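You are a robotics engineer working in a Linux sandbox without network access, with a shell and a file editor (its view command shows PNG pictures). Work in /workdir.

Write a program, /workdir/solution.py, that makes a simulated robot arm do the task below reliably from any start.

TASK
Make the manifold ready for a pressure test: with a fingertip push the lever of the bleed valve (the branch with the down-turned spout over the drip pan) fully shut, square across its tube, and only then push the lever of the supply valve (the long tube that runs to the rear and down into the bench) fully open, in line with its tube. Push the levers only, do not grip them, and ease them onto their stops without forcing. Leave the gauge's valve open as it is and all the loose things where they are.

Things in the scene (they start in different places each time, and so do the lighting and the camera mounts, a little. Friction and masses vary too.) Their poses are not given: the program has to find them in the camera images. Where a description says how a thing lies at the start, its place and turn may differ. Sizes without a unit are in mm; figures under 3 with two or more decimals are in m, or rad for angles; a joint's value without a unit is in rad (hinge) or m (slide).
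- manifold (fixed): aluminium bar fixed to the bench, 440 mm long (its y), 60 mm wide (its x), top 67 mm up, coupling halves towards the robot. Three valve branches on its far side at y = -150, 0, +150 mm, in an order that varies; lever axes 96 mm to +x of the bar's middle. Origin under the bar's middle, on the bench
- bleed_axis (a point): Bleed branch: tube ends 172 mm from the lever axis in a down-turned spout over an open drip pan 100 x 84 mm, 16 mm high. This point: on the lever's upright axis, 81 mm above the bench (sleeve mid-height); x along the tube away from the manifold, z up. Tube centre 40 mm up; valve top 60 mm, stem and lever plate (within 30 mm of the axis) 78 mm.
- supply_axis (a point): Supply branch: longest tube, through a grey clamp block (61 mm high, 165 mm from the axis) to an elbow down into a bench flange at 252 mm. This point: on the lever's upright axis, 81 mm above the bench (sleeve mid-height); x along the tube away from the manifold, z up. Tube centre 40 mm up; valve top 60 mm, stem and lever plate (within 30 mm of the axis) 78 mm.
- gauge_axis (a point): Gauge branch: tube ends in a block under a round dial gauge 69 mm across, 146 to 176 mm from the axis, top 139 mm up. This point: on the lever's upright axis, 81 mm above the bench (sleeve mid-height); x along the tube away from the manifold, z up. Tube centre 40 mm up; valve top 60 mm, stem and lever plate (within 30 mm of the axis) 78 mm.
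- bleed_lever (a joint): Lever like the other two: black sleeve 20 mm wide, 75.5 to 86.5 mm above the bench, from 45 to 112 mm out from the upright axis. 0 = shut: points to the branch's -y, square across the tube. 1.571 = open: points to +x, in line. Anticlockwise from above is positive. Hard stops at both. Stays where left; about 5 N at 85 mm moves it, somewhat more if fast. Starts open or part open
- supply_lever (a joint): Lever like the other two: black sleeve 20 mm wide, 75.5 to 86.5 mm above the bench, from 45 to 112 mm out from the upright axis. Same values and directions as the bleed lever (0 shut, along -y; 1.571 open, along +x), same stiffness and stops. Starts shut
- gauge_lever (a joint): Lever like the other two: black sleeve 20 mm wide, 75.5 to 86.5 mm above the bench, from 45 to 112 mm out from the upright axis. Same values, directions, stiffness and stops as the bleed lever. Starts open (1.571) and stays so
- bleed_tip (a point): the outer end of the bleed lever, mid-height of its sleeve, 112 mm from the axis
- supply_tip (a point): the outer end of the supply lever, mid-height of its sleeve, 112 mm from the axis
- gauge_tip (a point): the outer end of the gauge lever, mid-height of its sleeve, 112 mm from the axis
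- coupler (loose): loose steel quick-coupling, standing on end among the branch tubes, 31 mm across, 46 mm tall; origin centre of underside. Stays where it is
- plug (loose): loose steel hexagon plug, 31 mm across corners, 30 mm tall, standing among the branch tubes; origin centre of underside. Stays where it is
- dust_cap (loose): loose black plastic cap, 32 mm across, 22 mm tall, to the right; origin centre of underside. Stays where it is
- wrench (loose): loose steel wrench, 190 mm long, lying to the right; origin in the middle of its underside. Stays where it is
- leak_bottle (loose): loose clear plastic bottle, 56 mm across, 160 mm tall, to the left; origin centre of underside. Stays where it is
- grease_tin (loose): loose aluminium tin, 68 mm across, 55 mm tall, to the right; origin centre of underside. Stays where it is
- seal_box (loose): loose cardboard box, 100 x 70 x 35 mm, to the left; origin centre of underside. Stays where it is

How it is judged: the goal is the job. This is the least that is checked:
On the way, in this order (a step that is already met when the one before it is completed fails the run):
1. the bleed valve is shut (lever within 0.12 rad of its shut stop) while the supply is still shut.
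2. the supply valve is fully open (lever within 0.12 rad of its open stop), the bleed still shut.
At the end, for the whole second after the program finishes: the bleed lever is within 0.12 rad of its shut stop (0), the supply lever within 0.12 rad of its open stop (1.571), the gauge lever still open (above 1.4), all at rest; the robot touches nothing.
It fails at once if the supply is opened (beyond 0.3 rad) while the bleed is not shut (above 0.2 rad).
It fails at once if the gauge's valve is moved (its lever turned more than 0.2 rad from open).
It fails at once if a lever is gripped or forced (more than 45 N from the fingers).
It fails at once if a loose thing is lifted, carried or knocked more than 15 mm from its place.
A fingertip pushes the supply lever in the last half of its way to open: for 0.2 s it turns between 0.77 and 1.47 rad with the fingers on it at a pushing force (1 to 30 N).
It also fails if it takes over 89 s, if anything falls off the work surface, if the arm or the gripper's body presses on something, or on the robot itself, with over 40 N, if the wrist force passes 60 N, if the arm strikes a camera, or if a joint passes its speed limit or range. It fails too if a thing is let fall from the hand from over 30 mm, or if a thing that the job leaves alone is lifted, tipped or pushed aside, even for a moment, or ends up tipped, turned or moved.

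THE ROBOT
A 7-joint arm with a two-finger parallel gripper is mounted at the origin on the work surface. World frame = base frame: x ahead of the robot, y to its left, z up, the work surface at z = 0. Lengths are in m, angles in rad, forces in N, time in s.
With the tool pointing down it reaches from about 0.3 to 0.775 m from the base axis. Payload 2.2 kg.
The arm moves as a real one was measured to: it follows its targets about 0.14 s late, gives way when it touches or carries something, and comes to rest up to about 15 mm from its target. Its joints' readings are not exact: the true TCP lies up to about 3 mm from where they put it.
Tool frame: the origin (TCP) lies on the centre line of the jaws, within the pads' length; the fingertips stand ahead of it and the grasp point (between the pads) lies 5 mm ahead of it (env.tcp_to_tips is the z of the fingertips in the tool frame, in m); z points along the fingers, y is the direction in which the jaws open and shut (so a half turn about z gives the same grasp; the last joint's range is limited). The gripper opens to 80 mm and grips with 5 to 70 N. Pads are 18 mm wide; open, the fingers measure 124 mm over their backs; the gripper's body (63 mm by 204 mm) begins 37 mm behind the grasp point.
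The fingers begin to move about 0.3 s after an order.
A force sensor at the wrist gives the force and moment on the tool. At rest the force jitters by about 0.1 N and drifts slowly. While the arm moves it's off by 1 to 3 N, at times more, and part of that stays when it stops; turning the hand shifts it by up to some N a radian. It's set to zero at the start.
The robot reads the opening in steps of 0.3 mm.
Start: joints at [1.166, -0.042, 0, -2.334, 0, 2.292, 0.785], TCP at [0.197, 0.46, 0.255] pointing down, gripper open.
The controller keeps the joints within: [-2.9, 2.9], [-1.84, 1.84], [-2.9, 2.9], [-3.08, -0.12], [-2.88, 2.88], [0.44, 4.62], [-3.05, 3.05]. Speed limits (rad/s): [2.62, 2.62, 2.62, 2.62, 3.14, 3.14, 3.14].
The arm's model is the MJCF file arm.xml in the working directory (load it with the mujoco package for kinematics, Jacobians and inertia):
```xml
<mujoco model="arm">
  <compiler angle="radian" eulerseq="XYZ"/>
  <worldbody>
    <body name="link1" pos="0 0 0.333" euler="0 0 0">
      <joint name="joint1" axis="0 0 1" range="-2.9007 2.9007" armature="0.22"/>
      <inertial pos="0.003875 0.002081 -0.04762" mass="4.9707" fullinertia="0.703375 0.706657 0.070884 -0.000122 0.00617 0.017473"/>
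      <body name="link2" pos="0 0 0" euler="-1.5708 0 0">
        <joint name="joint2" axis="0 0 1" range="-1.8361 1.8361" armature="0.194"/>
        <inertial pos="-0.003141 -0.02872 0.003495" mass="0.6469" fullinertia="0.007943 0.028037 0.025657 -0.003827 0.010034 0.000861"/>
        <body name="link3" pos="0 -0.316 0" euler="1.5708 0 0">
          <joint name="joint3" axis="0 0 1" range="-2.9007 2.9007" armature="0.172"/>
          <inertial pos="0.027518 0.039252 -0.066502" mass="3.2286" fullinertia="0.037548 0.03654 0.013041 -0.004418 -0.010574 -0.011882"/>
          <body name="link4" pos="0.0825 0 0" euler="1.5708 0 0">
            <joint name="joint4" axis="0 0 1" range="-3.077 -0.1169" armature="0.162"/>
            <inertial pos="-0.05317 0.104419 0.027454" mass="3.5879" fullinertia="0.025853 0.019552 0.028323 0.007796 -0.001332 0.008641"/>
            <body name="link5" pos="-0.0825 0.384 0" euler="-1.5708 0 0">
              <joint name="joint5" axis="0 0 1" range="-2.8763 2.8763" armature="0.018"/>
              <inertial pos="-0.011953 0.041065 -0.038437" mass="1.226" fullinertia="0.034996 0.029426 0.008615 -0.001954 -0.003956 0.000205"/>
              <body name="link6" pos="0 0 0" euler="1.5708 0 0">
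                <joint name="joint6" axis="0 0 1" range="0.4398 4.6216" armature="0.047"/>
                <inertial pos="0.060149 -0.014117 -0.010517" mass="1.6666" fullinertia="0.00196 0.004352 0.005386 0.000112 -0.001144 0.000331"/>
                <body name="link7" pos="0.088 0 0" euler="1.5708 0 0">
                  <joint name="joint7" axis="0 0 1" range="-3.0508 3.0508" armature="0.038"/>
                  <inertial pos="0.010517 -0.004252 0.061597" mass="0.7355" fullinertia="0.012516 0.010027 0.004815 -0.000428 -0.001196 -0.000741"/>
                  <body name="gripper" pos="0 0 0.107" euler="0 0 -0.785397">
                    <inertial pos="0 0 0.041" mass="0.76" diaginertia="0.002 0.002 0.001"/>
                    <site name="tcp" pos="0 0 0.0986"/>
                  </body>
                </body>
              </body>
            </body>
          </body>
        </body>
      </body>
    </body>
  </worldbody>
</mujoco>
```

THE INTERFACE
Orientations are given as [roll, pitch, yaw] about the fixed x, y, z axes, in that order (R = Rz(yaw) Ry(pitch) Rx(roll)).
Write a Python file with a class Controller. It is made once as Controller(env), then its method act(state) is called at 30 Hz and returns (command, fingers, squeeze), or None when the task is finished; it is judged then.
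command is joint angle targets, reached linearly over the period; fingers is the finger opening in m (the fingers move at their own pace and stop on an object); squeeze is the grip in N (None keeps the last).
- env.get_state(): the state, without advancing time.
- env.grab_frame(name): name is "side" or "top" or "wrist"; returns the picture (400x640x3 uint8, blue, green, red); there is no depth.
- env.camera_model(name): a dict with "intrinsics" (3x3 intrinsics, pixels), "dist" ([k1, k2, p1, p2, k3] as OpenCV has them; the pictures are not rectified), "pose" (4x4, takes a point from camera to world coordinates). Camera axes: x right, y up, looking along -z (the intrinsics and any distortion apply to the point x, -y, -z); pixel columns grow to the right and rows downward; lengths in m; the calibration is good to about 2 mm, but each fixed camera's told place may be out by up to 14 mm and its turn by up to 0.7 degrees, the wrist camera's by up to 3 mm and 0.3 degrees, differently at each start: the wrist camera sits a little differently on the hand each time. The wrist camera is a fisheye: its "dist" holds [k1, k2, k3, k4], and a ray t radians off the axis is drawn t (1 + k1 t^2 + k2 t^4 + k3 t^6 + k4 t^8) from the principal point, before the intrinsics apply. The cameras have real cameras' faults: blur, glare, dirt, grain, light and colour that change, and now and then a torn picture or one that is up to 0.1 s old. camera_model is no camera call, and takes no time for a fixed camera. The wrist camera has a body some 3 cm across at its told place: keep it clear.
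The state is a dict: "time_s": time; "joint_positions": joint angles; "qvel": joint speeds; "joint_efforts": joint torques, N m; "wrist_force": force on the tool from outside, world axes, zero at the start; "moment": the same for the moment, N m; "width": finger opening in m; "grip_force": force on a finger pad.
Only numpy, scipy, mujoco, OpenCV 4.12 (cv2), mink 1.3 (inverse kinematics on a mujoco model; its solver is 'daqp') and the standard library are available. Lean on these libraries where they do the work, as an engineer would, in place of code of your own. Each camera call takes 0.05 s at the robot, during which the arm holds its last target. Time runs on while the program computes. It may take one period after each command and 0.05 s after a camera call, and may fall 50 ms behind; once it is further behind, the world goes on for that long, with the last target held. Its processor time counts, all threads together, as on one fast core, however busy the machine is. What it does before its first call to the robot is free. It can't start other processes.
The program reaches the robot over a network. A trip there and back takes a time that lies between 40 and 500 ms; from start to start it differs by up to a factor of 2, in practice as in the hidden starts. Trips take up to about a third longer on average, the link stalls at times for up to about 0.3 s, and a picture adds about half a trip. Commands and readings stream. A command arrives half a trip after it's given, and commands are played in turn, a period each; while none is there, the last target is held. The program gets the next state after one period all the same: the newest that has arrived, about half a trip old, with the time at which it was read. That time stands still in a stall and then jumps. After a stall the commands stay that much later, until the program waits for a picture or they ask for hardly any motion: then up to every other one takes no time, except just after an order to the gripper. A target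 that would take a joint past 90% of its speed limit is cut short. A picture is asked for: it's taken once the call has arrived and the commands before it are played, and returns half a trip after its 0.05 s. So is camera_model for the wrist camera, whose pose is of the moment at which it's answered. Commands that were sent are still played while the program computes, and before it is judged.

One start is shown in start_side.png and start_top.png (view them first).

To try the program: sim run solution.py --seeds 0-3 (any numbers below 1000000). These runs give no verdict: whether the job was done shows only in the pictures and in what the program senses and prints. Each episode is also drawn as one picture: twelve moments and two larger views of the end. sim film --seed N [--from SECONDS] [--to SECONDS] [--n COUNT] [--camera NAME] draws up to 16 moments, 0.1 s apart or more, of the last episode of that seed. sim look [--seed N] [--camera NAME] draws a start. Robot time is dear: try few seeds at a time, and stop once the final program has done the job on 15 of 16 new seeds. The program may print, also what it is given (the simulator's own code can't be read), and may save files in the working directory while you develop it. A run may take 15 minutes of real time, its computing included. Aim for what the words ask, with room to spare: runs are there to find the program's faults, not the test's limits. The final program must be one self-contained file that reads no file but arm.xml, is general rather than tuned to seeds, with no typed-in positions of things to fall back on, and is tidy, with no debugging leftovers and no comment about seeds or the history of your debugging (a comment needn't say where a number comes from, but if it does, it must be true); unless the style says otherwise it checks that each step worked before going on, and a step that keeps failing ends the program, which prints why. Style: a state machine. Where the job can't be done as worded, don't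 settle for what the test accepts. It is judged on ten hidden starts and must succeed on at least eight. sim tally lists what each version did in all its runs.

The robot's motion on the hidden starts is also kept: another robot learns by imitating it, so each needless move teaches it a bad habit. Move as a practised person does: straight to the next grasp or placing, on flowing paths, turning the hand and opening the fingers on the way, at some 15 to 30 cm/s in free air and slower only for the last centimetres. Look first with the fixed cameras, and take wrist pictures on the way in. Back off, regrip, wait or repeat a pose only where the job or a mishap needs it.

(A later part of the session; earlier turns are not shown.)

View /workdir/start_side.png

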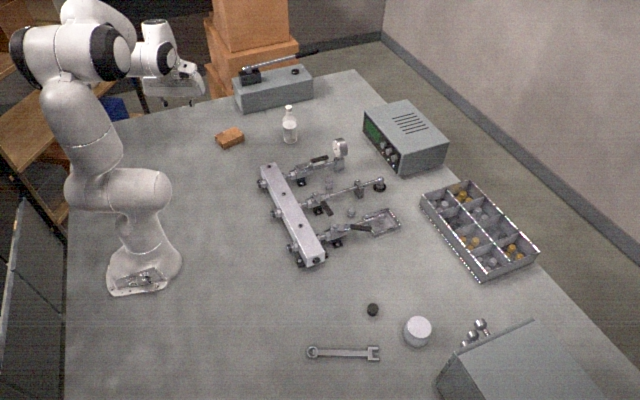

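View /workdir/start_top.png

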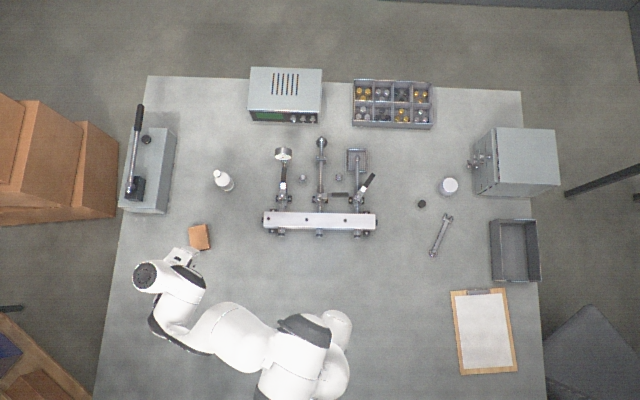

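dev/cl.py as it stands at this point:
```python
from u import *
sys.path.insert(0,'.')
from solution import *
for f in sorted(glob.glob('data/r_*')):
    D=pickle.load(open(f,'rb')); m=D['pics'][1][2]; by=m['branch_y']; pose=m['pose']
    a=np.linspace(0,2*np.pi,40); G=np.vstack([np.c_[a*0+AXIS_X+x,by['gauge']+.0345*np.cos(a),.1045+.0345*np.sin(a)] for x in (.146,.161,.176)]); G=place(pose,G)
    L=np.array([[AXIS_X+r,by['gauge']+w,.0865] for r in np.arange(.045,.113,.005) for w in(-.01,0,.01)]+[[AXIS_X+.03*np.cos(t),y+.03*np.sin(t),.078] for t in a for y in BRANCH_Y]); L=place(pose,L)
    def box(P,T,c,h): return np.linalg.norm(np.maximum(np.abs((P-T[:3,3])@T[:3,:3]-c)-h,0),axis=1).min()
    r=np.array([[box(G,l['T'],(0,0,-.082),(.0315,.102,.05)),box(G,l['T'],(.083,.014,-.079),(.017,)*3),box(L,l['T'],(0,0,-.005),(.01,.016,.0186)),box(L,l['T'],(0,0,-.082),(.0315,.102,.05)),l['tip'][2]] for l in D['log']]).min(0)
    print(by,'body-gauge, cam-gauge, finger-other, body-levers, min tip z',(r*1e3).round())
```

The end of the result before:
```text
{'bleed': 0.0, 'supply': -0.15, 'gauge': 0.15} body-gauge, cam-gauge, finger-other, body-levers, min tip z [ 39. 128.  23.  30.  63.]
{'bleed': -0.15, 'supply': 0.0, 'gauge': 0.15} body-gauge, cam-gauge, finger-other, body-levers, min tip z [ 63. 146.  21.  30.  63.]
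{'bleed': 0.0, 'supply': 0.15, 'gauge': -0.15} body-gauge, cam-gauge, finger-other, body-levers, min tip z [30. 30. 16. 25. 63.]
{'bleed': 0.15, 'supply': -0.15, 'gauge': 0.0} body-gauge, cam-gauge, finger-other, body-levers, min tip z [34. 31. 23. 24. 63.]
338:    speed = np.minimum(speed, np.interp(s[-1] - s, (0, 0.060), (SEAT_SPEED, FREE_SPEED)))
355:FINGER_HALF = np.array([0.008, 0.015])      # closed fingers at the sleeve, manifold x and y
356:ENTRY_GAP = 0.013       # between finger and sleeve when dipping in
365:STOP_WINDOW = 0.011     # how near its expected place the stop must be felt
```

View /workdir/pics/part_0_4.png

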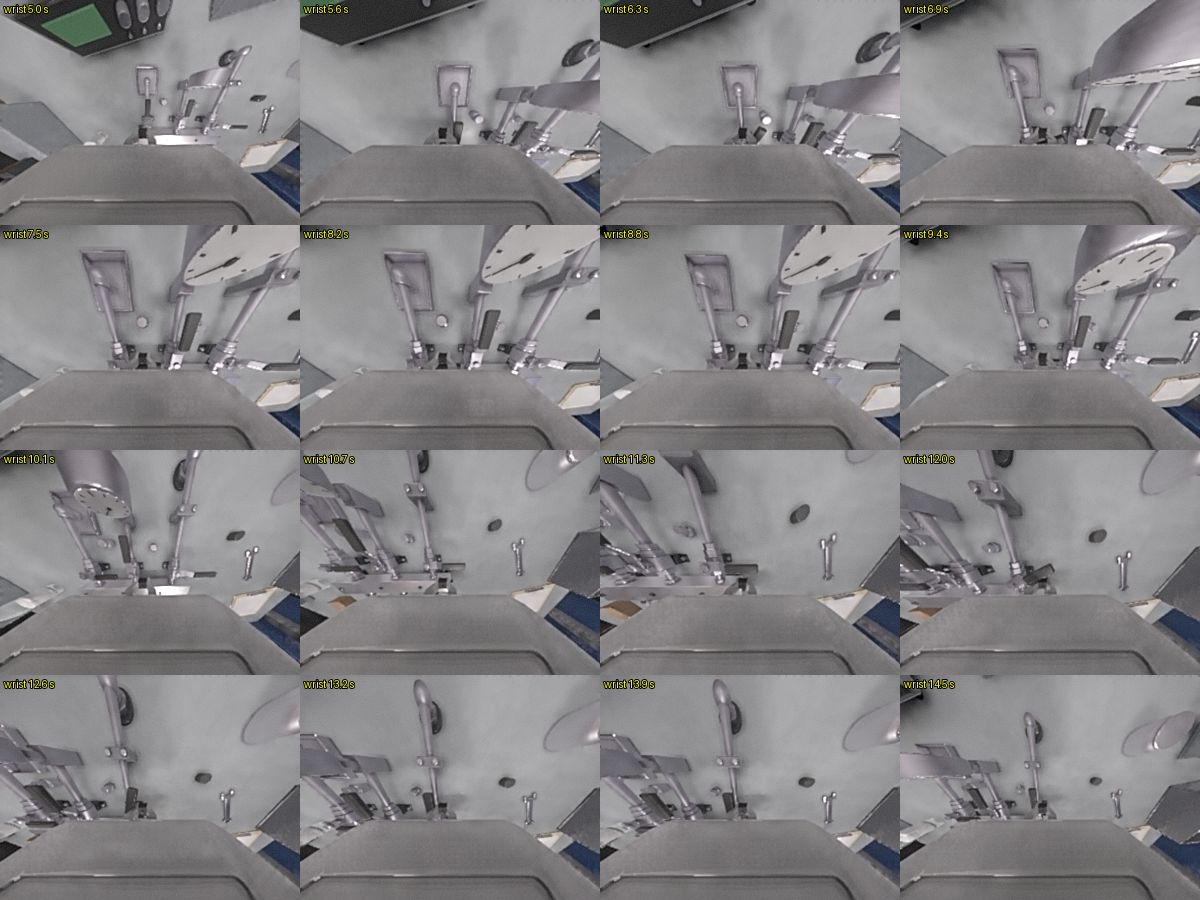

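```bash
cd /workdir; mv data/r_* old/; cat solution.py dev/tail.py > dev/logged.py; for s in 1 11 48 53; do sim run dev/logged.py --seeds $s; done; python dev/cl.py
cat solution.py > dev/miss.py; cat >> dev/miss.py <<'E'

_I=Stroke.__init__; _n=[0]
def _init(s,m,name,start):
    _n[0]+=1
    _I(s,m,name,start-0.75 if _n[0]==1 else start)
Stroke.__init__=_init
E
sim run dev/miss.py --seeds 14
```

```bash
cd /workdir; cat solution.py
```

```text
seed 1: ran (16.53 s, 0.31 s of it while the program computed)
  peaks (forces smoothed over 0.04 s; joint_speed as a share of its limit): {'wrist_N': 16.13, 'joint_speed': 0.29}
  printed:
    find [0.4431 0.1379 0.     0.188 ] {'bleed': 0.15, 'supply': -0.15, 'gauge': 0.0} 0.78 [0.41]
    refine [ 0.4546  0.1219 -0.0023  0.176 ] 0.71 [1.37]
    levers at bleed 1.08, supply 0.02, gauge 1.57
    bleed: stop felt with 8.2 N, -2.0 mm from where expected
    supply: stop felt with 9.9 N, -2.6 mm from where expected
    refine [ 0.4551  0.1239 -0.0024  0.178 ] 0.56 [2.19]
    levers at bleed 0.00, supply 1.56, gauge 1.54
    done: bleed shut, supply open
    /workdir/data/r_1799221258716153969.pkl
seed 1 drawn, picture: /workdir/pics/film_12_1.png
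1 run
seed 11: ran (17.85 s, 0.36 s of it while the program computed)
  peaks (forces smoothed over 0.04 s; joint_speed as a share of its limit): {'wrist_N': 14.0, 'joint_speed': 0.28}
  printed:
    find [ 0.4355 -0.0325  0.     -0.24  ] {'bleed': -0.15, 'supply': 0.15, 'gauge': 0.0} 0.67 [0.3]
    refine [ 0.4535 -0.036  -0.001  -0.246 ] 0.57 [0.7]
    levers at bleed 1.52, supply 0.00, gauge 1.57
    bleed: stop felt with 8.1 N, +0.8 mm from where expected
    supply: stop felt with 8.3 N, +3.0 mm from where expected
    refine [ 0.449  -0.0305 -0.0015 -0.248 ] 0.71 [1.44]
    levers at bleed 0.00, supply 1.57, gauge 1.56
    done: bleed shut, supply open
    /workdir/data/r_1799221289140686631.pkl
seed 11 drawn, picture: /workdir/pics/film_13_11.png
1 run
seed 48: ran (19.6 s, 0.49 s of it while the program computed)
  peaks (forces smoothed over 0.04 s; joint_speed as a share of its limit): {'wrist_N': 16.82, 'joint_speed': 0.26}
  printed:
    find [0.4504 0.0532 0.     0.27  ] {'bleed': 0.15, 'supply': 0.0, 'gauge': -0.15} 0.75 [0.37]
    refine [ 0.4429  0.0722 -0.002   0.252 ] 0.68 [1.6]
    levers at bleed 1.38, supply 1.57, gauge 1.54
    bleed: stop felt with 8.3 N, +6.2 mm from where expected
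    refine [ 0.4409  0.0687 -0.0028  0.264 ] 0.67 [2.61]
    levers at bleed 0.00, supply 0.00, gauge 1.52
    supply: stop felt with 10.5 N, -3.0 mm from where expected
    refine [ 0.4404  0.0697 -0.0036  0.264 ] 0.7 [3.54]
    levers at bleed 0.00, supply 1.57, gauge 1.52
    done: bleed shut, supply open
    /workdir/data/r_1799221327421069734.pkl
seed 48 drawn, picture: /workdir/pics/film_14_48.png
1 run
seed 53: ran (17.29 s, 0.38 s of it while the program computed)
  peaks (forces smoothed over 0.04 s; joint_speed as a share of its limit): {'wrist_N': 20.89, 'joint_speed': 0.28}
  printed:
    find [0.4214 0.0904 0.     0.254 ] {'bleed': 0.15, 'supply': 0.0, 'gauge': -0.15} 0.77 [0.34]
    refine [ 0.4249  0.1084 -0.0018  0.232 ] 0.69 [1.48]
    levers at bleed 1.34, supply 0.26, gauge 1.54
    bleed: stop felt with 8.3 N, +1.9 mm from where expected
    supply: stop felt with 14.8 N, -4.2 mm from where expected
    refine [ 0.4229  0.1049 -0.0031  0.238 ] 0.73 [2.75]
    levers at bleed 0.00, supply 1.57, gauge 1.54
    done: bleed shut, supply open
    /workdir/data/r_1799221358218994163.pkl
seed 53 drawn, picture: /workdir/pics/film_15_53.png
1 run
{'bleed': 0.15, 'supply': -0.15, 'gauge': 0.0} body-gauge, cam-gauge, finger-other, body-levers, min tip z [28. 32. 25. 25. 63.]
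{'bleed': -0.15, 'supply': 0.15, 'gauge': 0.0} body-gauge, cam-gauge, finger-other, body-levers, min tip z [34. 30. 17. 24. 63.]
{'bleed': 0.15, 'supply': 0.0, 'gauge': -0.15} body-gauge, cam-gauge, finger-other, body-levers, min tip z [43. 33. 19. 26. 63.]
{'bleed': 0.15, 'supply': 0.0, 'gauge': -0.15} body-gauge, cam-gauge, finger-other, body-levers, min tip z [41. 32. 20. 27. 65.]
seed 14: ran (24.56 s, 0.38 s of it while the program computed)
  peaks (forces smoothed over 0.04 s; joint_speed as a share of its limit): {'wrist_N': 15.81, 'joint_speed': 0.28}
  printed:
    levers at bleed 1.54, supply 0.00, gauge 1.54
    bleed: stop not felt where expected
    levers at bleed 1.54, supply 0.00, gauge 1.57
    bleed: stop felt with 8.8 N, -1.2 mm from where expected
    supply: stop felt with 8.2 N, -3.0 mm from where expected
    levers at bleed 0.00, supply 1.56, gauge 1.56
    done: bleed shut, supply open
seed 14 drawn, picture: /workdir/pics/film_16_14.png
1 run
```

```text
"""Shut the bleed valve, then open the supply valve, by pushing their levers with a fingertip.

An edge model of the manifold is fitted to a fixed camera's picture, and again to a wrist
picture on the way in. The closed fingers then sweep each lever round to its stop, which is
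recognised by feel. A last wrist picture checks the result.
"""
import itertools
from collections import Counter
from dataclasses import dataclass
from enum import Enum, auto

import cv2
import mink
import mujoco
import numpy as np
from scipy.spatial.transform import Rotation

cv2.setNumThreads(1)

# ---------------------------------------------------------------- the manifold
# Manifold frame: origin under the bar's middle, x along the tubes, z up.
BAR_HALF = (0.030, 0.220)
BAR_TOP = 0.067
BAR_SCREWS_Y = (0.200, 0.050, -0.100)
AXIS_X = 0.096
BRANCH_Y = (-0.150, 0.0, 0.150)
SLEEVE_SPAN = (0.045, 0.112)
SLEEVE_HALF = 0.010
SLEEVE_Z = (0.0765, 0.0855)     # where its rounded sides make the outline
SHUT, OPEN = 0.0, np.pi / 2
BRANCHES = ("bleed", "supply", "gauge")
ORDERS = list(itertools.permutations(BRANCH_Y))
# A push begun from these angles catches its lever wherever it stands.
UNSEEN_ANGLE = {"bleed": OPEN, "supply": SHUT, "gauge": OPEN}

MIN_QUALITY = 0.40
MIN_MARGIN = 0.12
MIN_SLEEVE_MATCH = 0.60


@dataclass
class Manifold:
    """What is known of the manifold."""
    pose: np.ndarray    # x, y, z, yaw
    branch_y: dict      # branch name -> y in the manifold frame
    angle: dict         # branch name -> lever angle
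    votes: np.ndarray   # evidence for each of ORDERS, summed over the pictures
    quality: float = 0  # how well the model's edges match the last picture, up to 1

    def axis(self, name):
        return np.array([AXIS_X, self.branch_y[name], 0.0])

    def trusted(self):
        second, best = np.sort(self.votes)[-2:]
        return self.quality > MIN_QUALITY and best - second > MIN_MARGIN


def place(pose, points):
    """Manifold-frame points (n, 3) in the world, for one pose or many (..., 4)."""
    x, y, z, yaw = np.moveaxis(np.asarray(pose)[..., None], -2, 0)
    px, py, pz = np.asarray(points).T
    c, s = np.cos(yaw), np.sin(yaw)
    return np.stack([x + c * px - s * py, y + s * px + c * py, z + pz], axis=-1)


def unplace(pose, point):
    """A world point in the manifold frame."""
    return Rotation.from_euler("z", -pose[3]).apply(point - pose[:3])


def lever_axes(angle):
    """Unit vectors along a lever and across it (towards open), manifold frame."""
    c, s = np.cos(angle), np.sin(angle)
    return np.array([s, -c, 0.0]), np.array([c, s, 0.0])


# An edge model is an array of rows: point (3), tangent (3), and a flag that is 1
# if the edge is known to be darker on its left, seen from above.
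def line(a, b, dark=False, spacing=0.008):
    a, b = np.array(a, float), np.array(b, float)
    length = np.linalg.norm(b - a)
    n = max(2, round(length / spacing))
    points = a + np.outer((np.arange(n) + 0.5) / n, b - a)
    return np.c_[points, np.tile((b - a) / length, (n, 1)), np.full(n, dark)]


def rectangle(x0, x1, y0, y1, z, spacing=0.008):
    corners = [(x0, y0, z), (x1, y0, z), (x1, y1, z), (x0, y1, z)]
    return np.vstack([line(corners[i - 1], corners[i], spacing=spacing) for i in range(4)])


def arc(centre, radius, u, v, angles, dark=False):
    c, s = np.cos(angles)[:, None], np.sin(angles)[:, None]
    return np.c_[centre + radius * (c * u + s * v), c * v - s * u, np.full(len(c), dark)]


X, Y, Z = np.eye(3)


def dark_disc(centre, radius, n):
    return arc(np.array(centre), radius, X, Y, np.arange(n) * 2 * np.pi / n, dark=True)


def bar_edges():
    hx, hy = BAR_HALF
    screws = [dark_disc((0, y, BAR_TOP), 0.006, 6) for y in BAR_SCREWS_Y]
    return np.vstack([rectangle(-hx, hx, -hy, hy, BAR_TOP, spacing=0.014), *screws])


def sleeve_edges(y, angle, eye):
    """Outline of a lever's black sleeve as seen from the point `eye`."""
    along, across = lever_axes(angle)
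    (r0, r1), w = SLEEVE_SPAN, SLEEVE_HALF
    corners = [np.array([AXIS_X, y, 0]) + r * along + s * across
               for r, s in ((r0, -w), (r1, -w), (r1, w), (r0, w))]
    edges = np.vstack([line(corners[i - 1], corners[i], True, 0.006) for i in range(4)])
    outward = np.c_[edges[:, 4], -edges[:, 3]]
    facing = np.sum((eye[:2] - edges[:, :2]) * outward, axis=1) > 0
    edges[:, 2] = np.where(facing, *SLEEVE_Z)
    return edges


def fitting_edges(name, y, eye):
    """The edges that tell a branch from the other two: pan, flange and tube, or dial."""
    if name == "bleed":
        return rectangle(AXIS_X + 0.119, AXIS_X + 0.217, y - 0.041, y + 0.041, 0.016)
    if name == "supply":
        return np.vstack([dark_disc((AXIS_X + 0.252, y, 0.004), 0.022, 16),
                          *cylinder_sides(AXIS_X + 0.180, AXIS_X + 0.250, y, 0.040, 0.008, eye)])
    ends, height, radius = (AXIS_X + 0.146, AXIS_X + 0.176), 0.1045, 0.0345
    facing = np.arctan2(eye[2] - height, eye[1] - y) + np.linspace(-1.3, 1.3, 14)
    rims = [arc(np.array([x, y, height]), radius, Y, Z, facing) for x in ends]
    return np.vstack([*rims, *cylinder_sides(*ends, y, height, radius, eye)])


def cylinder_sides(x0, x1, y, z, radius, eye):
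    """The two straight outlines of a cylinder lying along x."""
    side = np.cross(X, eye - (x0, y, z))
    side *= radius / np.linalg.norm(side)
    return [line((x0, y, z) + s, (x1, y, z) + s) for s in (side, -side)]


# ---------------------------------------------------------------- vision
def project(camera, points):
    """Pixels of world points of any shape (..., 3)."""
    pose, k, matrix = camera["pose"], camera["dist"], camera["intrinsics"]
    local = (points - pose[:3, 3]) @ (pose[:3, :3] * (1, -1, -1))
    x, y, z = np.moveaxis(local, -1, 0)
    if len(k) == 4:
        r = np.sqrt(x * x + y * y) + 1e-9
        t = np.arctan2(r, z)
        scale = t * np.polyval([*k[::-1], 1], t * t) / r
        x, y = x * scale, y * scale
    else:
        x, y = x / z, y / z
        r2 = x * x + y * y
        scale = np.polyval([k[4], k[1], k[0], 1], r2)
        x, y = (x * scale + 2 * k[2] * x * y + k[3] * (r2 + 2 * x * x),
                y * scale + 2 * k[3] * x * y + k[2] * (r2 + 2 * y * y))
    return np.stack([matrix[0, 0] * x + matrix[0, 2], matrix[1, 1] * y + matrix[1, 2]], axis=-1)


def edge_field(grey):
    """Gradient direction and its double angle, faded where the gradient is as weak as grain."""
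    smooth = cv2.GaussianBlur(grey, (0, 0), 0.8)
    gx, gy = cv2.Sobel(smooth, -1, 1, 0), cv2.Sobel(smooth, -1, 0, 1)
    power = gx * gx + gy * gy
    norm = np.sqrt(power + 4 * np.median(power[::4, ::4]) + 150)
    gx, gy = gx / norm, gy / norm
    return cv2.merge([gx, gy, gx * gx - gy * gy, 2 * gx * gy])


class View:
    """A calibrated picture against which edge models are scored."""

    def __init__(self, picture, camera):
        self.camera = camera
        self.grey = cv2.cvtColor(picture, cv2.COLOR_BGR2GRAY).astype(np.float32)
        self.sharp = edge_field(self.grey)
        self.soft = cv2.GaussianBlur(self.sharp, (0, 0), 1.2)

    def eye(self, pose):
        return unplace(pose, self.camera["pose"][:3, 3])

    def match(self, poses, edges, field):
        """Agreement (-1 to 1) of each edge point with the picture, for each of some like poses."""
        poses = np.atleast_2d(poses)
        pixels = project(self.camera, place(poses, edges[:, :3])).astype(np.float32)
        tangent = project(self.camera, place(poses[0], edges[:, :3] + 0.002 * edges[:, 3:6]))
        tangent -= pixels[0]
        tx, ty = tangent.T / np.linalg.norm(tangent, axis=1)
        dark = edges[:, 6]
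        wanted = np.c_[-ty * dark, tx * dark, (ty * ty - tx * tx) * (1 - dark), -2 * tx * ty * (1 - dark)]
        return np.einsum("hnc,nc->hn", cv2.remap(field, pixels, None, cv2.INTER_LINEAR), wanted)

    def best_of(self, pose, offsets, edges, field):
        """The best-matching pose on a grid of offsets (one list per coordinate) around `pose`."""
        poses = pose + np.array(list(itertools.product(*offsets)))
        return poses[self.match(poses, edges, field).mean(axis=1).argmax()]

    def polish(self, pose, edges, steps, free_height=False):
        for step in steps:
            d = np.array([0, -step, step])
            pose = self.best_of(pose, (d, d, d if free_height else [0], 4 * d), edges, self.sharp)
        return pose

    def lever_angle(self, pose, y, otherwise):
        """A lever's angle, or `otherwise` if its sleeve does not show clearly (glare can hide it)."""
        angles = np.arange(SHUT - 0.06, OPEN + 0.07, 0.02)
        eye = self.eye(pose)
        edges = np.vstack([sleeve_edges(y, a, eye) for a in angles])
        scores = self.match(pose, edges, self.sharp).reshape(len(angles), -1).mean(axis=1)
        if scores.max() < MIN_SLEEVE_MATCH:
            return otherwise
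        return np.clip(angles[scores.argmax()], SHUT, OPEN)

    def read(self, pose, earlier=None):
        """Tell the branches apart and read the levers, given the pose."""
        eye = self.eye(pose)
        evidence = {(name, y): self.match(pose, fitting_edges(name, y, eye), self.soft).mean()
                    for name in BRANCHES for y in BRANCH_Y}
        votes = np.array([sum(evidence[pair] for pair in zip(BRANCHES, order)) for order in ORDERS])
        if earlier:
            votes += earlier.votes
        branch_y = dict(zip(BRANCHES, ORDERS[votes.argmax()]))
        known = earlier.angle if earlier and earlier.branch_y == branch_y else UNSEEN_ANGLE
        angle = {name: self.lever_angle(pose, y, known[name]) for name, y in branch_y.items()}
        seen = Manifold(pose, branch_y, angle, votes)
        seen.quality = self.match(pose, self.model(seen), self.sharp).mean()
        return seen

    def model(self, seen):
        """All the edges of the manifold as `seen` describes it."""
        eye = self.eye(seen.pose)
        return np.vstack([bar_edges(),
                          *(sleeve_edges(y, seen.angle[name], eye) for name, y in seen.branch_y.items()),
                          *(fitting_edges(name, y, eye)[::2] for name, y in seen.branch_y.items())])

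    def bar_candidates(self, count=3, cell=0.004):
        """Poses of the things within the arm's reach that look most like the bar."""
        hx, hy = (round(h / cell) for h in BAR_HALF)
        u, v = np.meshgrid(np.arange(0.15, 0.80, cell), np.arange(-0.6, 0.6, cell), indexing="ij")
        plane = np.stack([u, v, np.full_like(u, BAR_TOP)], axis=-1)
        plan = cv2.remap(self.grey, project(self.camera, plane).astype(np.float32), None, cv2.INTER_LINEAR)
        field = cv2.GaussianBlur(edge_field(plan)[..., 2:], (0, 0), 0.7)
        found = []
        middle = (plan.shape[1] / 2, plan.shape[0] / 2)
        for yaw in np.arange(-0.6, 0.61, 0.03):
            turn = cv2.getRotationMatrix2D(middle, -np.degrees(yaw), 1)
            lengthwise = cv2.warpAffine(field @ np.float32([-np.cos(2 * yaw), np.sin(2 * yaw)]), turn, plan.shape[::-1])
            sides, ends = cv2.blur(lengthwise, (2 * hy + 1, 1)), cv2.blur(-lengthwise, (1, 2 * hx - 3))
            score = (np.minimum(np.roll(sides, hx, 0), np.roll(sides, -hx, 0))
                     + 0.25 * (np.roll(ends, hy, 1) + np.roll(ends, -hy, 1)))
            _, best, _, pixel = cv2.minMaxLoc(score)
            col, row = cv2.invertAffineTransform(turn) @ (*pixel, 1)
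            found.append((best, u[0, 0] + row * cell, v[0, 0] + col * cell, 0.0, yaw))
        return np.array(sorted(found, reverse=True))[:count, 1:]

    def find(self):
        """Find the manifold with no idea of where it is."""
        bar = bar_edges()
        seen = max((self.read(self.polish(pose, bar, (0.004, 0.002, 0.002)))
                    for pose in self.bar_candidates()), key=lambda m: m.quality)
        return self.read(self.polish(seen.pose, self.model(seen), (0.002, 0.001)))

    def refine(self, rough):
        """Fit the manifold near an earlier estimate."""
        shifts = np.arange(-0.040, 0.041, 0.004)
        edges = self.model(rough)
        pose = self.best_of(rough.pose, (shifts, shifts, [0], [0]), edges, self.soft)
        seen = self.read(self.polish(pose, edges, (0.002, 0.002, 0.002)), rough)
        pose = self.polish(seen.pose, self.model(seen), (0.002, 0.001, 0.001, 0.0005), free_height=True)
        seen = self.read(pose, rough)
        seen.pose[2] /= 2   # the apparent height is part arm error, part camera error
        return seen


# ---------------------------------------------------------------- motion
PERIOD = 1 / 30
FREE_SPEED = 0.27
NEAR_SPEED = 0.10       # dipping in beside a lever, and sweeping it
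SEAT_SPEED = 0.022      # easing it onto its stop
ACCELERATION = 0.6


class Arm:
    """Kinematics of the fingertips, with the hand pointing down."""

    def __init__(self, tcp_to_tips):
        self.tips = tcp_to_tips
        self.model = mujoco.MjModel.from_xml_path("arm.xml")
        self.sensed = mink.Configuration(self.model)
        self.target = mink.Configuration(self.model)
        self.reach = mink.FrameTask("tcp", "site", position_cost=1.0, orientation_cost=0.5)
        self.posture = mink.PostureTask(self.model, cost=0.002)
        self.limits = [mink.ConfigurationLimit(self.model)]

    def start_at(self, joints):
        self.target.update(joints)
        self.posture.set_target(joints)

    def tool_pose(self, joints):
        self.sensed.update(joints)
        return self.sensed.get_transform_frame_to_world("tcp", "site").as_matrix()

    def tip(self, joints):
        return (self.tool_pose(joints) @ (0, 0, self.tips, 1))[:3]

    def solve(self, tip, yaw):
        turn = mink.SO3.from_rpy_radians(np.pi, 0, yaw)
        self.reach.set_target(mink.SE3.from_rotation_and_translation(turn, tip + self.tips * Z))
        for _ in range(2):
            step = mink.solve_ik(self.target, [self.reach, self.posture], 1.0, "daqp", 1e-6, limits=self.limits)
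            self.target.integrate_inplace(step, 1.0)
        return self.target.q


def rounded(corners, radii):
    """Dense points along a polyline whose inner corners are rounded off."""
    corners = np.asarray(corners)
    t = np.linspace(0, 1, 25)[:, None]
    points = [corners[:1]]
    for before, corner, after, radius in zip(corners, corners[1:], corners[2:], radii):
        a, b = (corner + (p - corner) * min(0.7, radius / (np.linalg.norm(p - corner) + 1e-9))
                for p in (before, after))
        points.append((1 - t) ** 2 * a + 2 * t * (1 - t) * corner + t * t * b)
    return np.vstack([*points, corners[-1:]])


def timed(path, end_speed=0.0):
    """One point per period along a path, from rest: fast above the levers, slower among them."""
    distance = np.r_[0, np.cumsum(np.linalg.norm(np.diff(path, axis=0), axis=1))]
    s, ds = np.linspace(0, distance[-1], max(5, round(distance[-1] / 0.002)), retstep=True)
    points = np.column_stack([np.interp(s, distance, c) for c in path.T])
    curvature = np.linalg.norm(np.gradient(np.gradient(points, ds, axis=0), ds, axis=0), axis=1)
    speed = np.interp(points[:, 2], (0.090, 0.120), (NEAR_SPEED, FREE_SPEED))
    speed = np.minimum(speed, np.sqrt(ACCELERATION / (curvature + 1e-6)))
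    speed = np.minimum(speed, np.interp(s[-1] - s, (0, 0.060), (SEAT_SPEED, FREE_SPEED)))
    speed[0], speed[-1] = 0.0, end_speed
    gain = 2 * ACCELERATION * s
    squared = np.minimum(np.minimum.accumulate(speed ** 2 - gain) + gain,
                         np.minimum.accumulate((speed ** 2 + gain)[::-1])[::-1] - gain)
    speed = np.sqrt(squared.clip(0))
    time = np.r_[0, np.cumsum(2 * ds / (speed[1:] + speed[:-1]))]
    ticks = np.linspace(0, time[-1], int(np.ceil(time[-1] / PERIOD)) + 1)[1:]
    return np.column_stack([np.interp(ticks, time, c) for c in points.T])


# ---------------------------------------------------------------- the job
GOAL = {"bleed": SHUT, "supply": OPEN}      # in the order of work
PUSH_RADIUS = 0.085
PUSH_HEIGHT = 0.069     # fingertips: below the sleeve, above the tubes and the loose things
CLEAR_HEIGHT = 0.122    # fingertips: well above the levers
VIEW_HEIGHT = 0.200     # fingertips: above the bottle, all three branches in the wrist's view
FINGER_HALF = np.array([0.008, 0.015])      # closed fingers at the sleeve, manifold x and y
ENTRY_GAP = 0.013       # between finger and sleeve when dipping in
EXIT_GAP = 0.006
SQUEEZE = 20.0

# The arm gives way by about 2.5 mm per newton, so the target leads the finger while it pushes.
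SWEEP_LEAD = 0.010
MAX_LEAD = 0.042
STOP_FORCE = 7.0        # least force that can be the stop
STOP_RISE = 2.5         # gain in force, with the finger standing still, that shows the stop
STOP_WINDOW = 0.011     # how near its expected place the stop must be felt
FORCE_LIMIT = 24.0

SEEN_TOLERANCE = 0.10   # a lever seen this near its stop is on it
MAX_LOOKS = 4
MAX_PUSHES = 3


class Stroke:
    """The fingertip's way round one lever, in the manifold frame."""

    def __init__(self, manifold, name, start):
        self.axis = manifold.axis(name) + PUSH_HEIGHT * Z
        self.start, self.goal = start, GOAL[name]
        self.sense = 1 if self.goal == OPEN else -1
        self.entry = self.target(self.start, -ENTRY_GAP)
        self.stop = self.target(self.goal, 0.0)
        self.onto_stop = self.sense * lever_axes(self.goal)[1]

    def target(self, angle, lead):
        """The fingertip's centre, `lead` beyond where it touches the lever at this angle."""
        along, across = lever_axes(angle)
        touch = SLEEVE_HALF + np.linalg.norm(FINGER_HALF * across[:2])
        return self.axis + PUSH_RADIUS * along + (lead - touch) * self.sense * across

    def sweep(self):
        return np.array([self.target(self.start + u * (self.goal - self.start), SWEEP_LEAD * min(1, 4 * u))
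                         for u in np.linspace(0, 1, 60)])


class State(Enum):
    LOCATE = auto()     # find the manifold with the fixed cameras
    HOVER = auto()      # go to where the wrist camera sees the levers
    INSPECT = auto()    # fit the manifold to a wrist picture and choose what is left to do
    SWEEP = auto()      # dip in beside the lever and push it round
    SEAT = auto()       # ease it onto its stop
    DONE = auto()


class Controller:
    """Each state is a generator that yields joint targets and returns the next state."""

    def __init__(self, env):
        self.env = env
        self.arm = Arm(env.tcp_to_tips)
        self.readings = None
        self.tip = self.yaw = None  # the last target, world frame
        self.wrist_camera = self.hand_eye = None
        self.manifold = None
        self.lever = "bleed"
        self.stroke = None          # set while the finger is at a lever
        self.rest_force = None
        self.pushes = Counter()
        self.machine = self.run()

    def act(self, state):
        self.readings = state
        joints = next(self.machine, None)
        return None if joints is None else (joints, 0.0, SQUEEZE)

    def run(self):
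        handlers = {State.LOCATE: self.locate, State.HOVER: self.hover, State.INSPECT: self.inspect,
                    State.SWEEP: self.sweep, State.SEAT: self.seat}
        state = State.LOCATE
        while state is not State.DONE:
            state = yield from handlers[state]()

    # ---- states
    def locate(self):
        joints = self.readings["joint_positions"]
        tool = self.arm.tool_pose(joints)
        self.arm.start_at(joints)
        self.tip, self.yaw = self.arm.tip(joints), np.arctan2(tool[1, 0], tool[0, 0])
        self.wrist_camera = self.env.camera_model("wrist")
        self.hand_eye = np.linalg.inv(tool) @ self.wrist_camera["pose"]
        for name in ("top", "side") * MAX_LOOKS:
            seen = View(self.env.grab_frame(name), self.env.camera_model(name)).find()
            if seen.trusted():
                seen.angle = dict(UNSEEN_ANGLE)     # too coarse from here to dip in by
                self.manifold = seen
                return State.HOVER
            yield from self.hold(PERIOD)
        return self.give_up("the fixed cameras do not show the manifold clearly")

    def hover(self):
        spot = np.array([AXIS_X + 0.015, 0.7 * self.manifold.branch_y[self.lever], VIEW_HEIGHT])
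        corners, radii = self.way_out()
        yield from self.follow(timed(rounded([*corners, spot], radii)))
        self.stroke = None
        return State.INSPECT

    def inspect(self):
        for _ in range(MAX_LOOKS):
            yield from self.hold(0.2)
            picture = self.env.grab_frame("wrist")
            self.readings = self.env.get_state()
            pose = self.arm.tool_pose(self.readings["joint_positions"]) @ self.hand_eye
            seen = View(picture, {**self.wrist_camera, "pose": pose}).refine(self.manifold)
            if seen.trusted():
                break
        else:
            return self.give_up("the wrist camera does not show the manifold clearly")
        self.manifold, self.rest_force = seen, self.readings["wrist_force"]
        print("levers at", ", ".join(f"{name} {angle:.2f}" for name, angle in seen.angle.items()))
        for name, goal in GOAL.items():
            if abs(seen.angle[name] - goal) > SEEN_TOLERANCE:
                if self.pushes[name] >= MAX_PUSHES:
                    return self.give_up(f"the {name} lever will not go onto its stop")
                self.lever = name
                return State.SWEEP
        print("done: bleed shut, supply open")
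        return State.DONE

    def sweep(self):
        """The supply starts shut, and a push that is repeated covers the lever's whole travel."""
        self.pushes[self.lever] += 1
        as_seen = self.lever == "bleed" and self.pushes["bleed"] == 1
        start = (self.manifold.angle if as_seen else UNSEEN_ANGLE)[self.lever]
        corners, radii = self.way_out()
        self.stroke = Stroke(self.manifold, self.lever, start)
        entry, turn = self.stroke.entry, self.stroke.sweep()
        way_in = rounded([*corners, np.r_[entry[:2], CLEAR_HEIGHT], entry, turn[0]], [*radii, 0.035, 0.008])
        for joints in self.follow(timed(np.vstack([way_in[:-1], turn]), end_speed=SEAT_SPEED)):
            yield joints
            if np.linalg.norm(self.feel()[1]) > FORCE_LIMIT:
                print(f"{self.lever}: blocked on the way")
                return State.HOVER
        return State.SEAT

    def seat(self):
        """Creep on until the finger stands still while the force grows."""
        stroke = self.stroke
        still_at, still_since, force_then = -np.inf, None, None
        for lead in np.arange(SWEEP_LEAD, MAX_LEAD + 1.0 * SEAT_SPEED, SEAT_SPEED * PERIOD)[1:]:
            yield self.move_to(stroke.target(stroke.goal, min(lead, MAX_LEAD)))
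            tip, force = self.feel()
            past, push = (tip - stroke.stop) @ stroke.onto_stop, force @ stroke.onto_stop
            now = self.readings["time_s"]
            if past > still_at + 0.001:
                still_at, still_since, force_then = past, now, push
            stopped = now - still_since > 0.15 and push > max(STOP_FORCE, force_then + STOP_RISE)
            if stopped and abs(past) < STOP_WINDOW:
                print(f"{self.lever}: stop felt with {push:.1f} N, {past * 1000:+.1f} mm from where expected")
                self.manifold.angle[self.lever] = stroke.goal
                if self.lever == "bleed" and self.manifold.angle["supply"] < OPEN - SEEN_TOLERANCE:
                    self.lever = "supply"
                    return State.SWEEP
                return State.HOVER
            if np.linalg.norm(force) > FORCE_LIMIT:
                break
        print(f"{self.lever}: stop not felt where expected")
        return State.HOVER

    # ---- helpers
    @staticmethod
    def give_up(reason):
        print("giving up:", reason)
        return State.DONE

    def feel(self):
        """The fingertip's place, and the force it exerts, in the manifold frame."""
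        pose = self.manifold.pose
        force = Rotation.from_euler("z", -pose[3]).apply(self.rest_force - self.readings["wrist_force"])
        return unplace(pose, self.arm.tip(self.readings["joint_positions"])), force

    def way_out(self):
        """First corners and radii of any path: let go of the lever, if at one, and rise clear."""
        here = unplace(self.manifold.pose, self.tip)
        if self.stroke is None:
            return [here], []
        finger = self.feel()[0]
        pressing = (here - finger)[:2]
        free = finger[:2] - EXIT_GAP * pressing / (np.linalg.norm(pressing) + 1e-9)
        return [here, np.r_[free, here[2]], np.r_[free, CLEAR_HEIGHT]], [0.010, 0.035]

    def move_to(self, point):
        """Joint targets for a fingertip place in the manifold frame."""
        self.tip = place(self.manifold.pose, [point])[0]
        return self.arm.solve(self.tip, self.yaw)

    def follow(self, path):
        """Follow timed points, turning the hand square to the manifold on the way."""
        first, last = self.yaw, self.manifold.pose[3]
        for u, point in zip(np.linspace(0, 1, len(path)), path):
            self.yaw = first + (last - first) * u * u * (3 - 2 * u)
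            yield self.move_to(point)

    def hold(self, seconds):
        for _ in range(round(seconds / PERIOD)):
            yield self.arm.target.q
```

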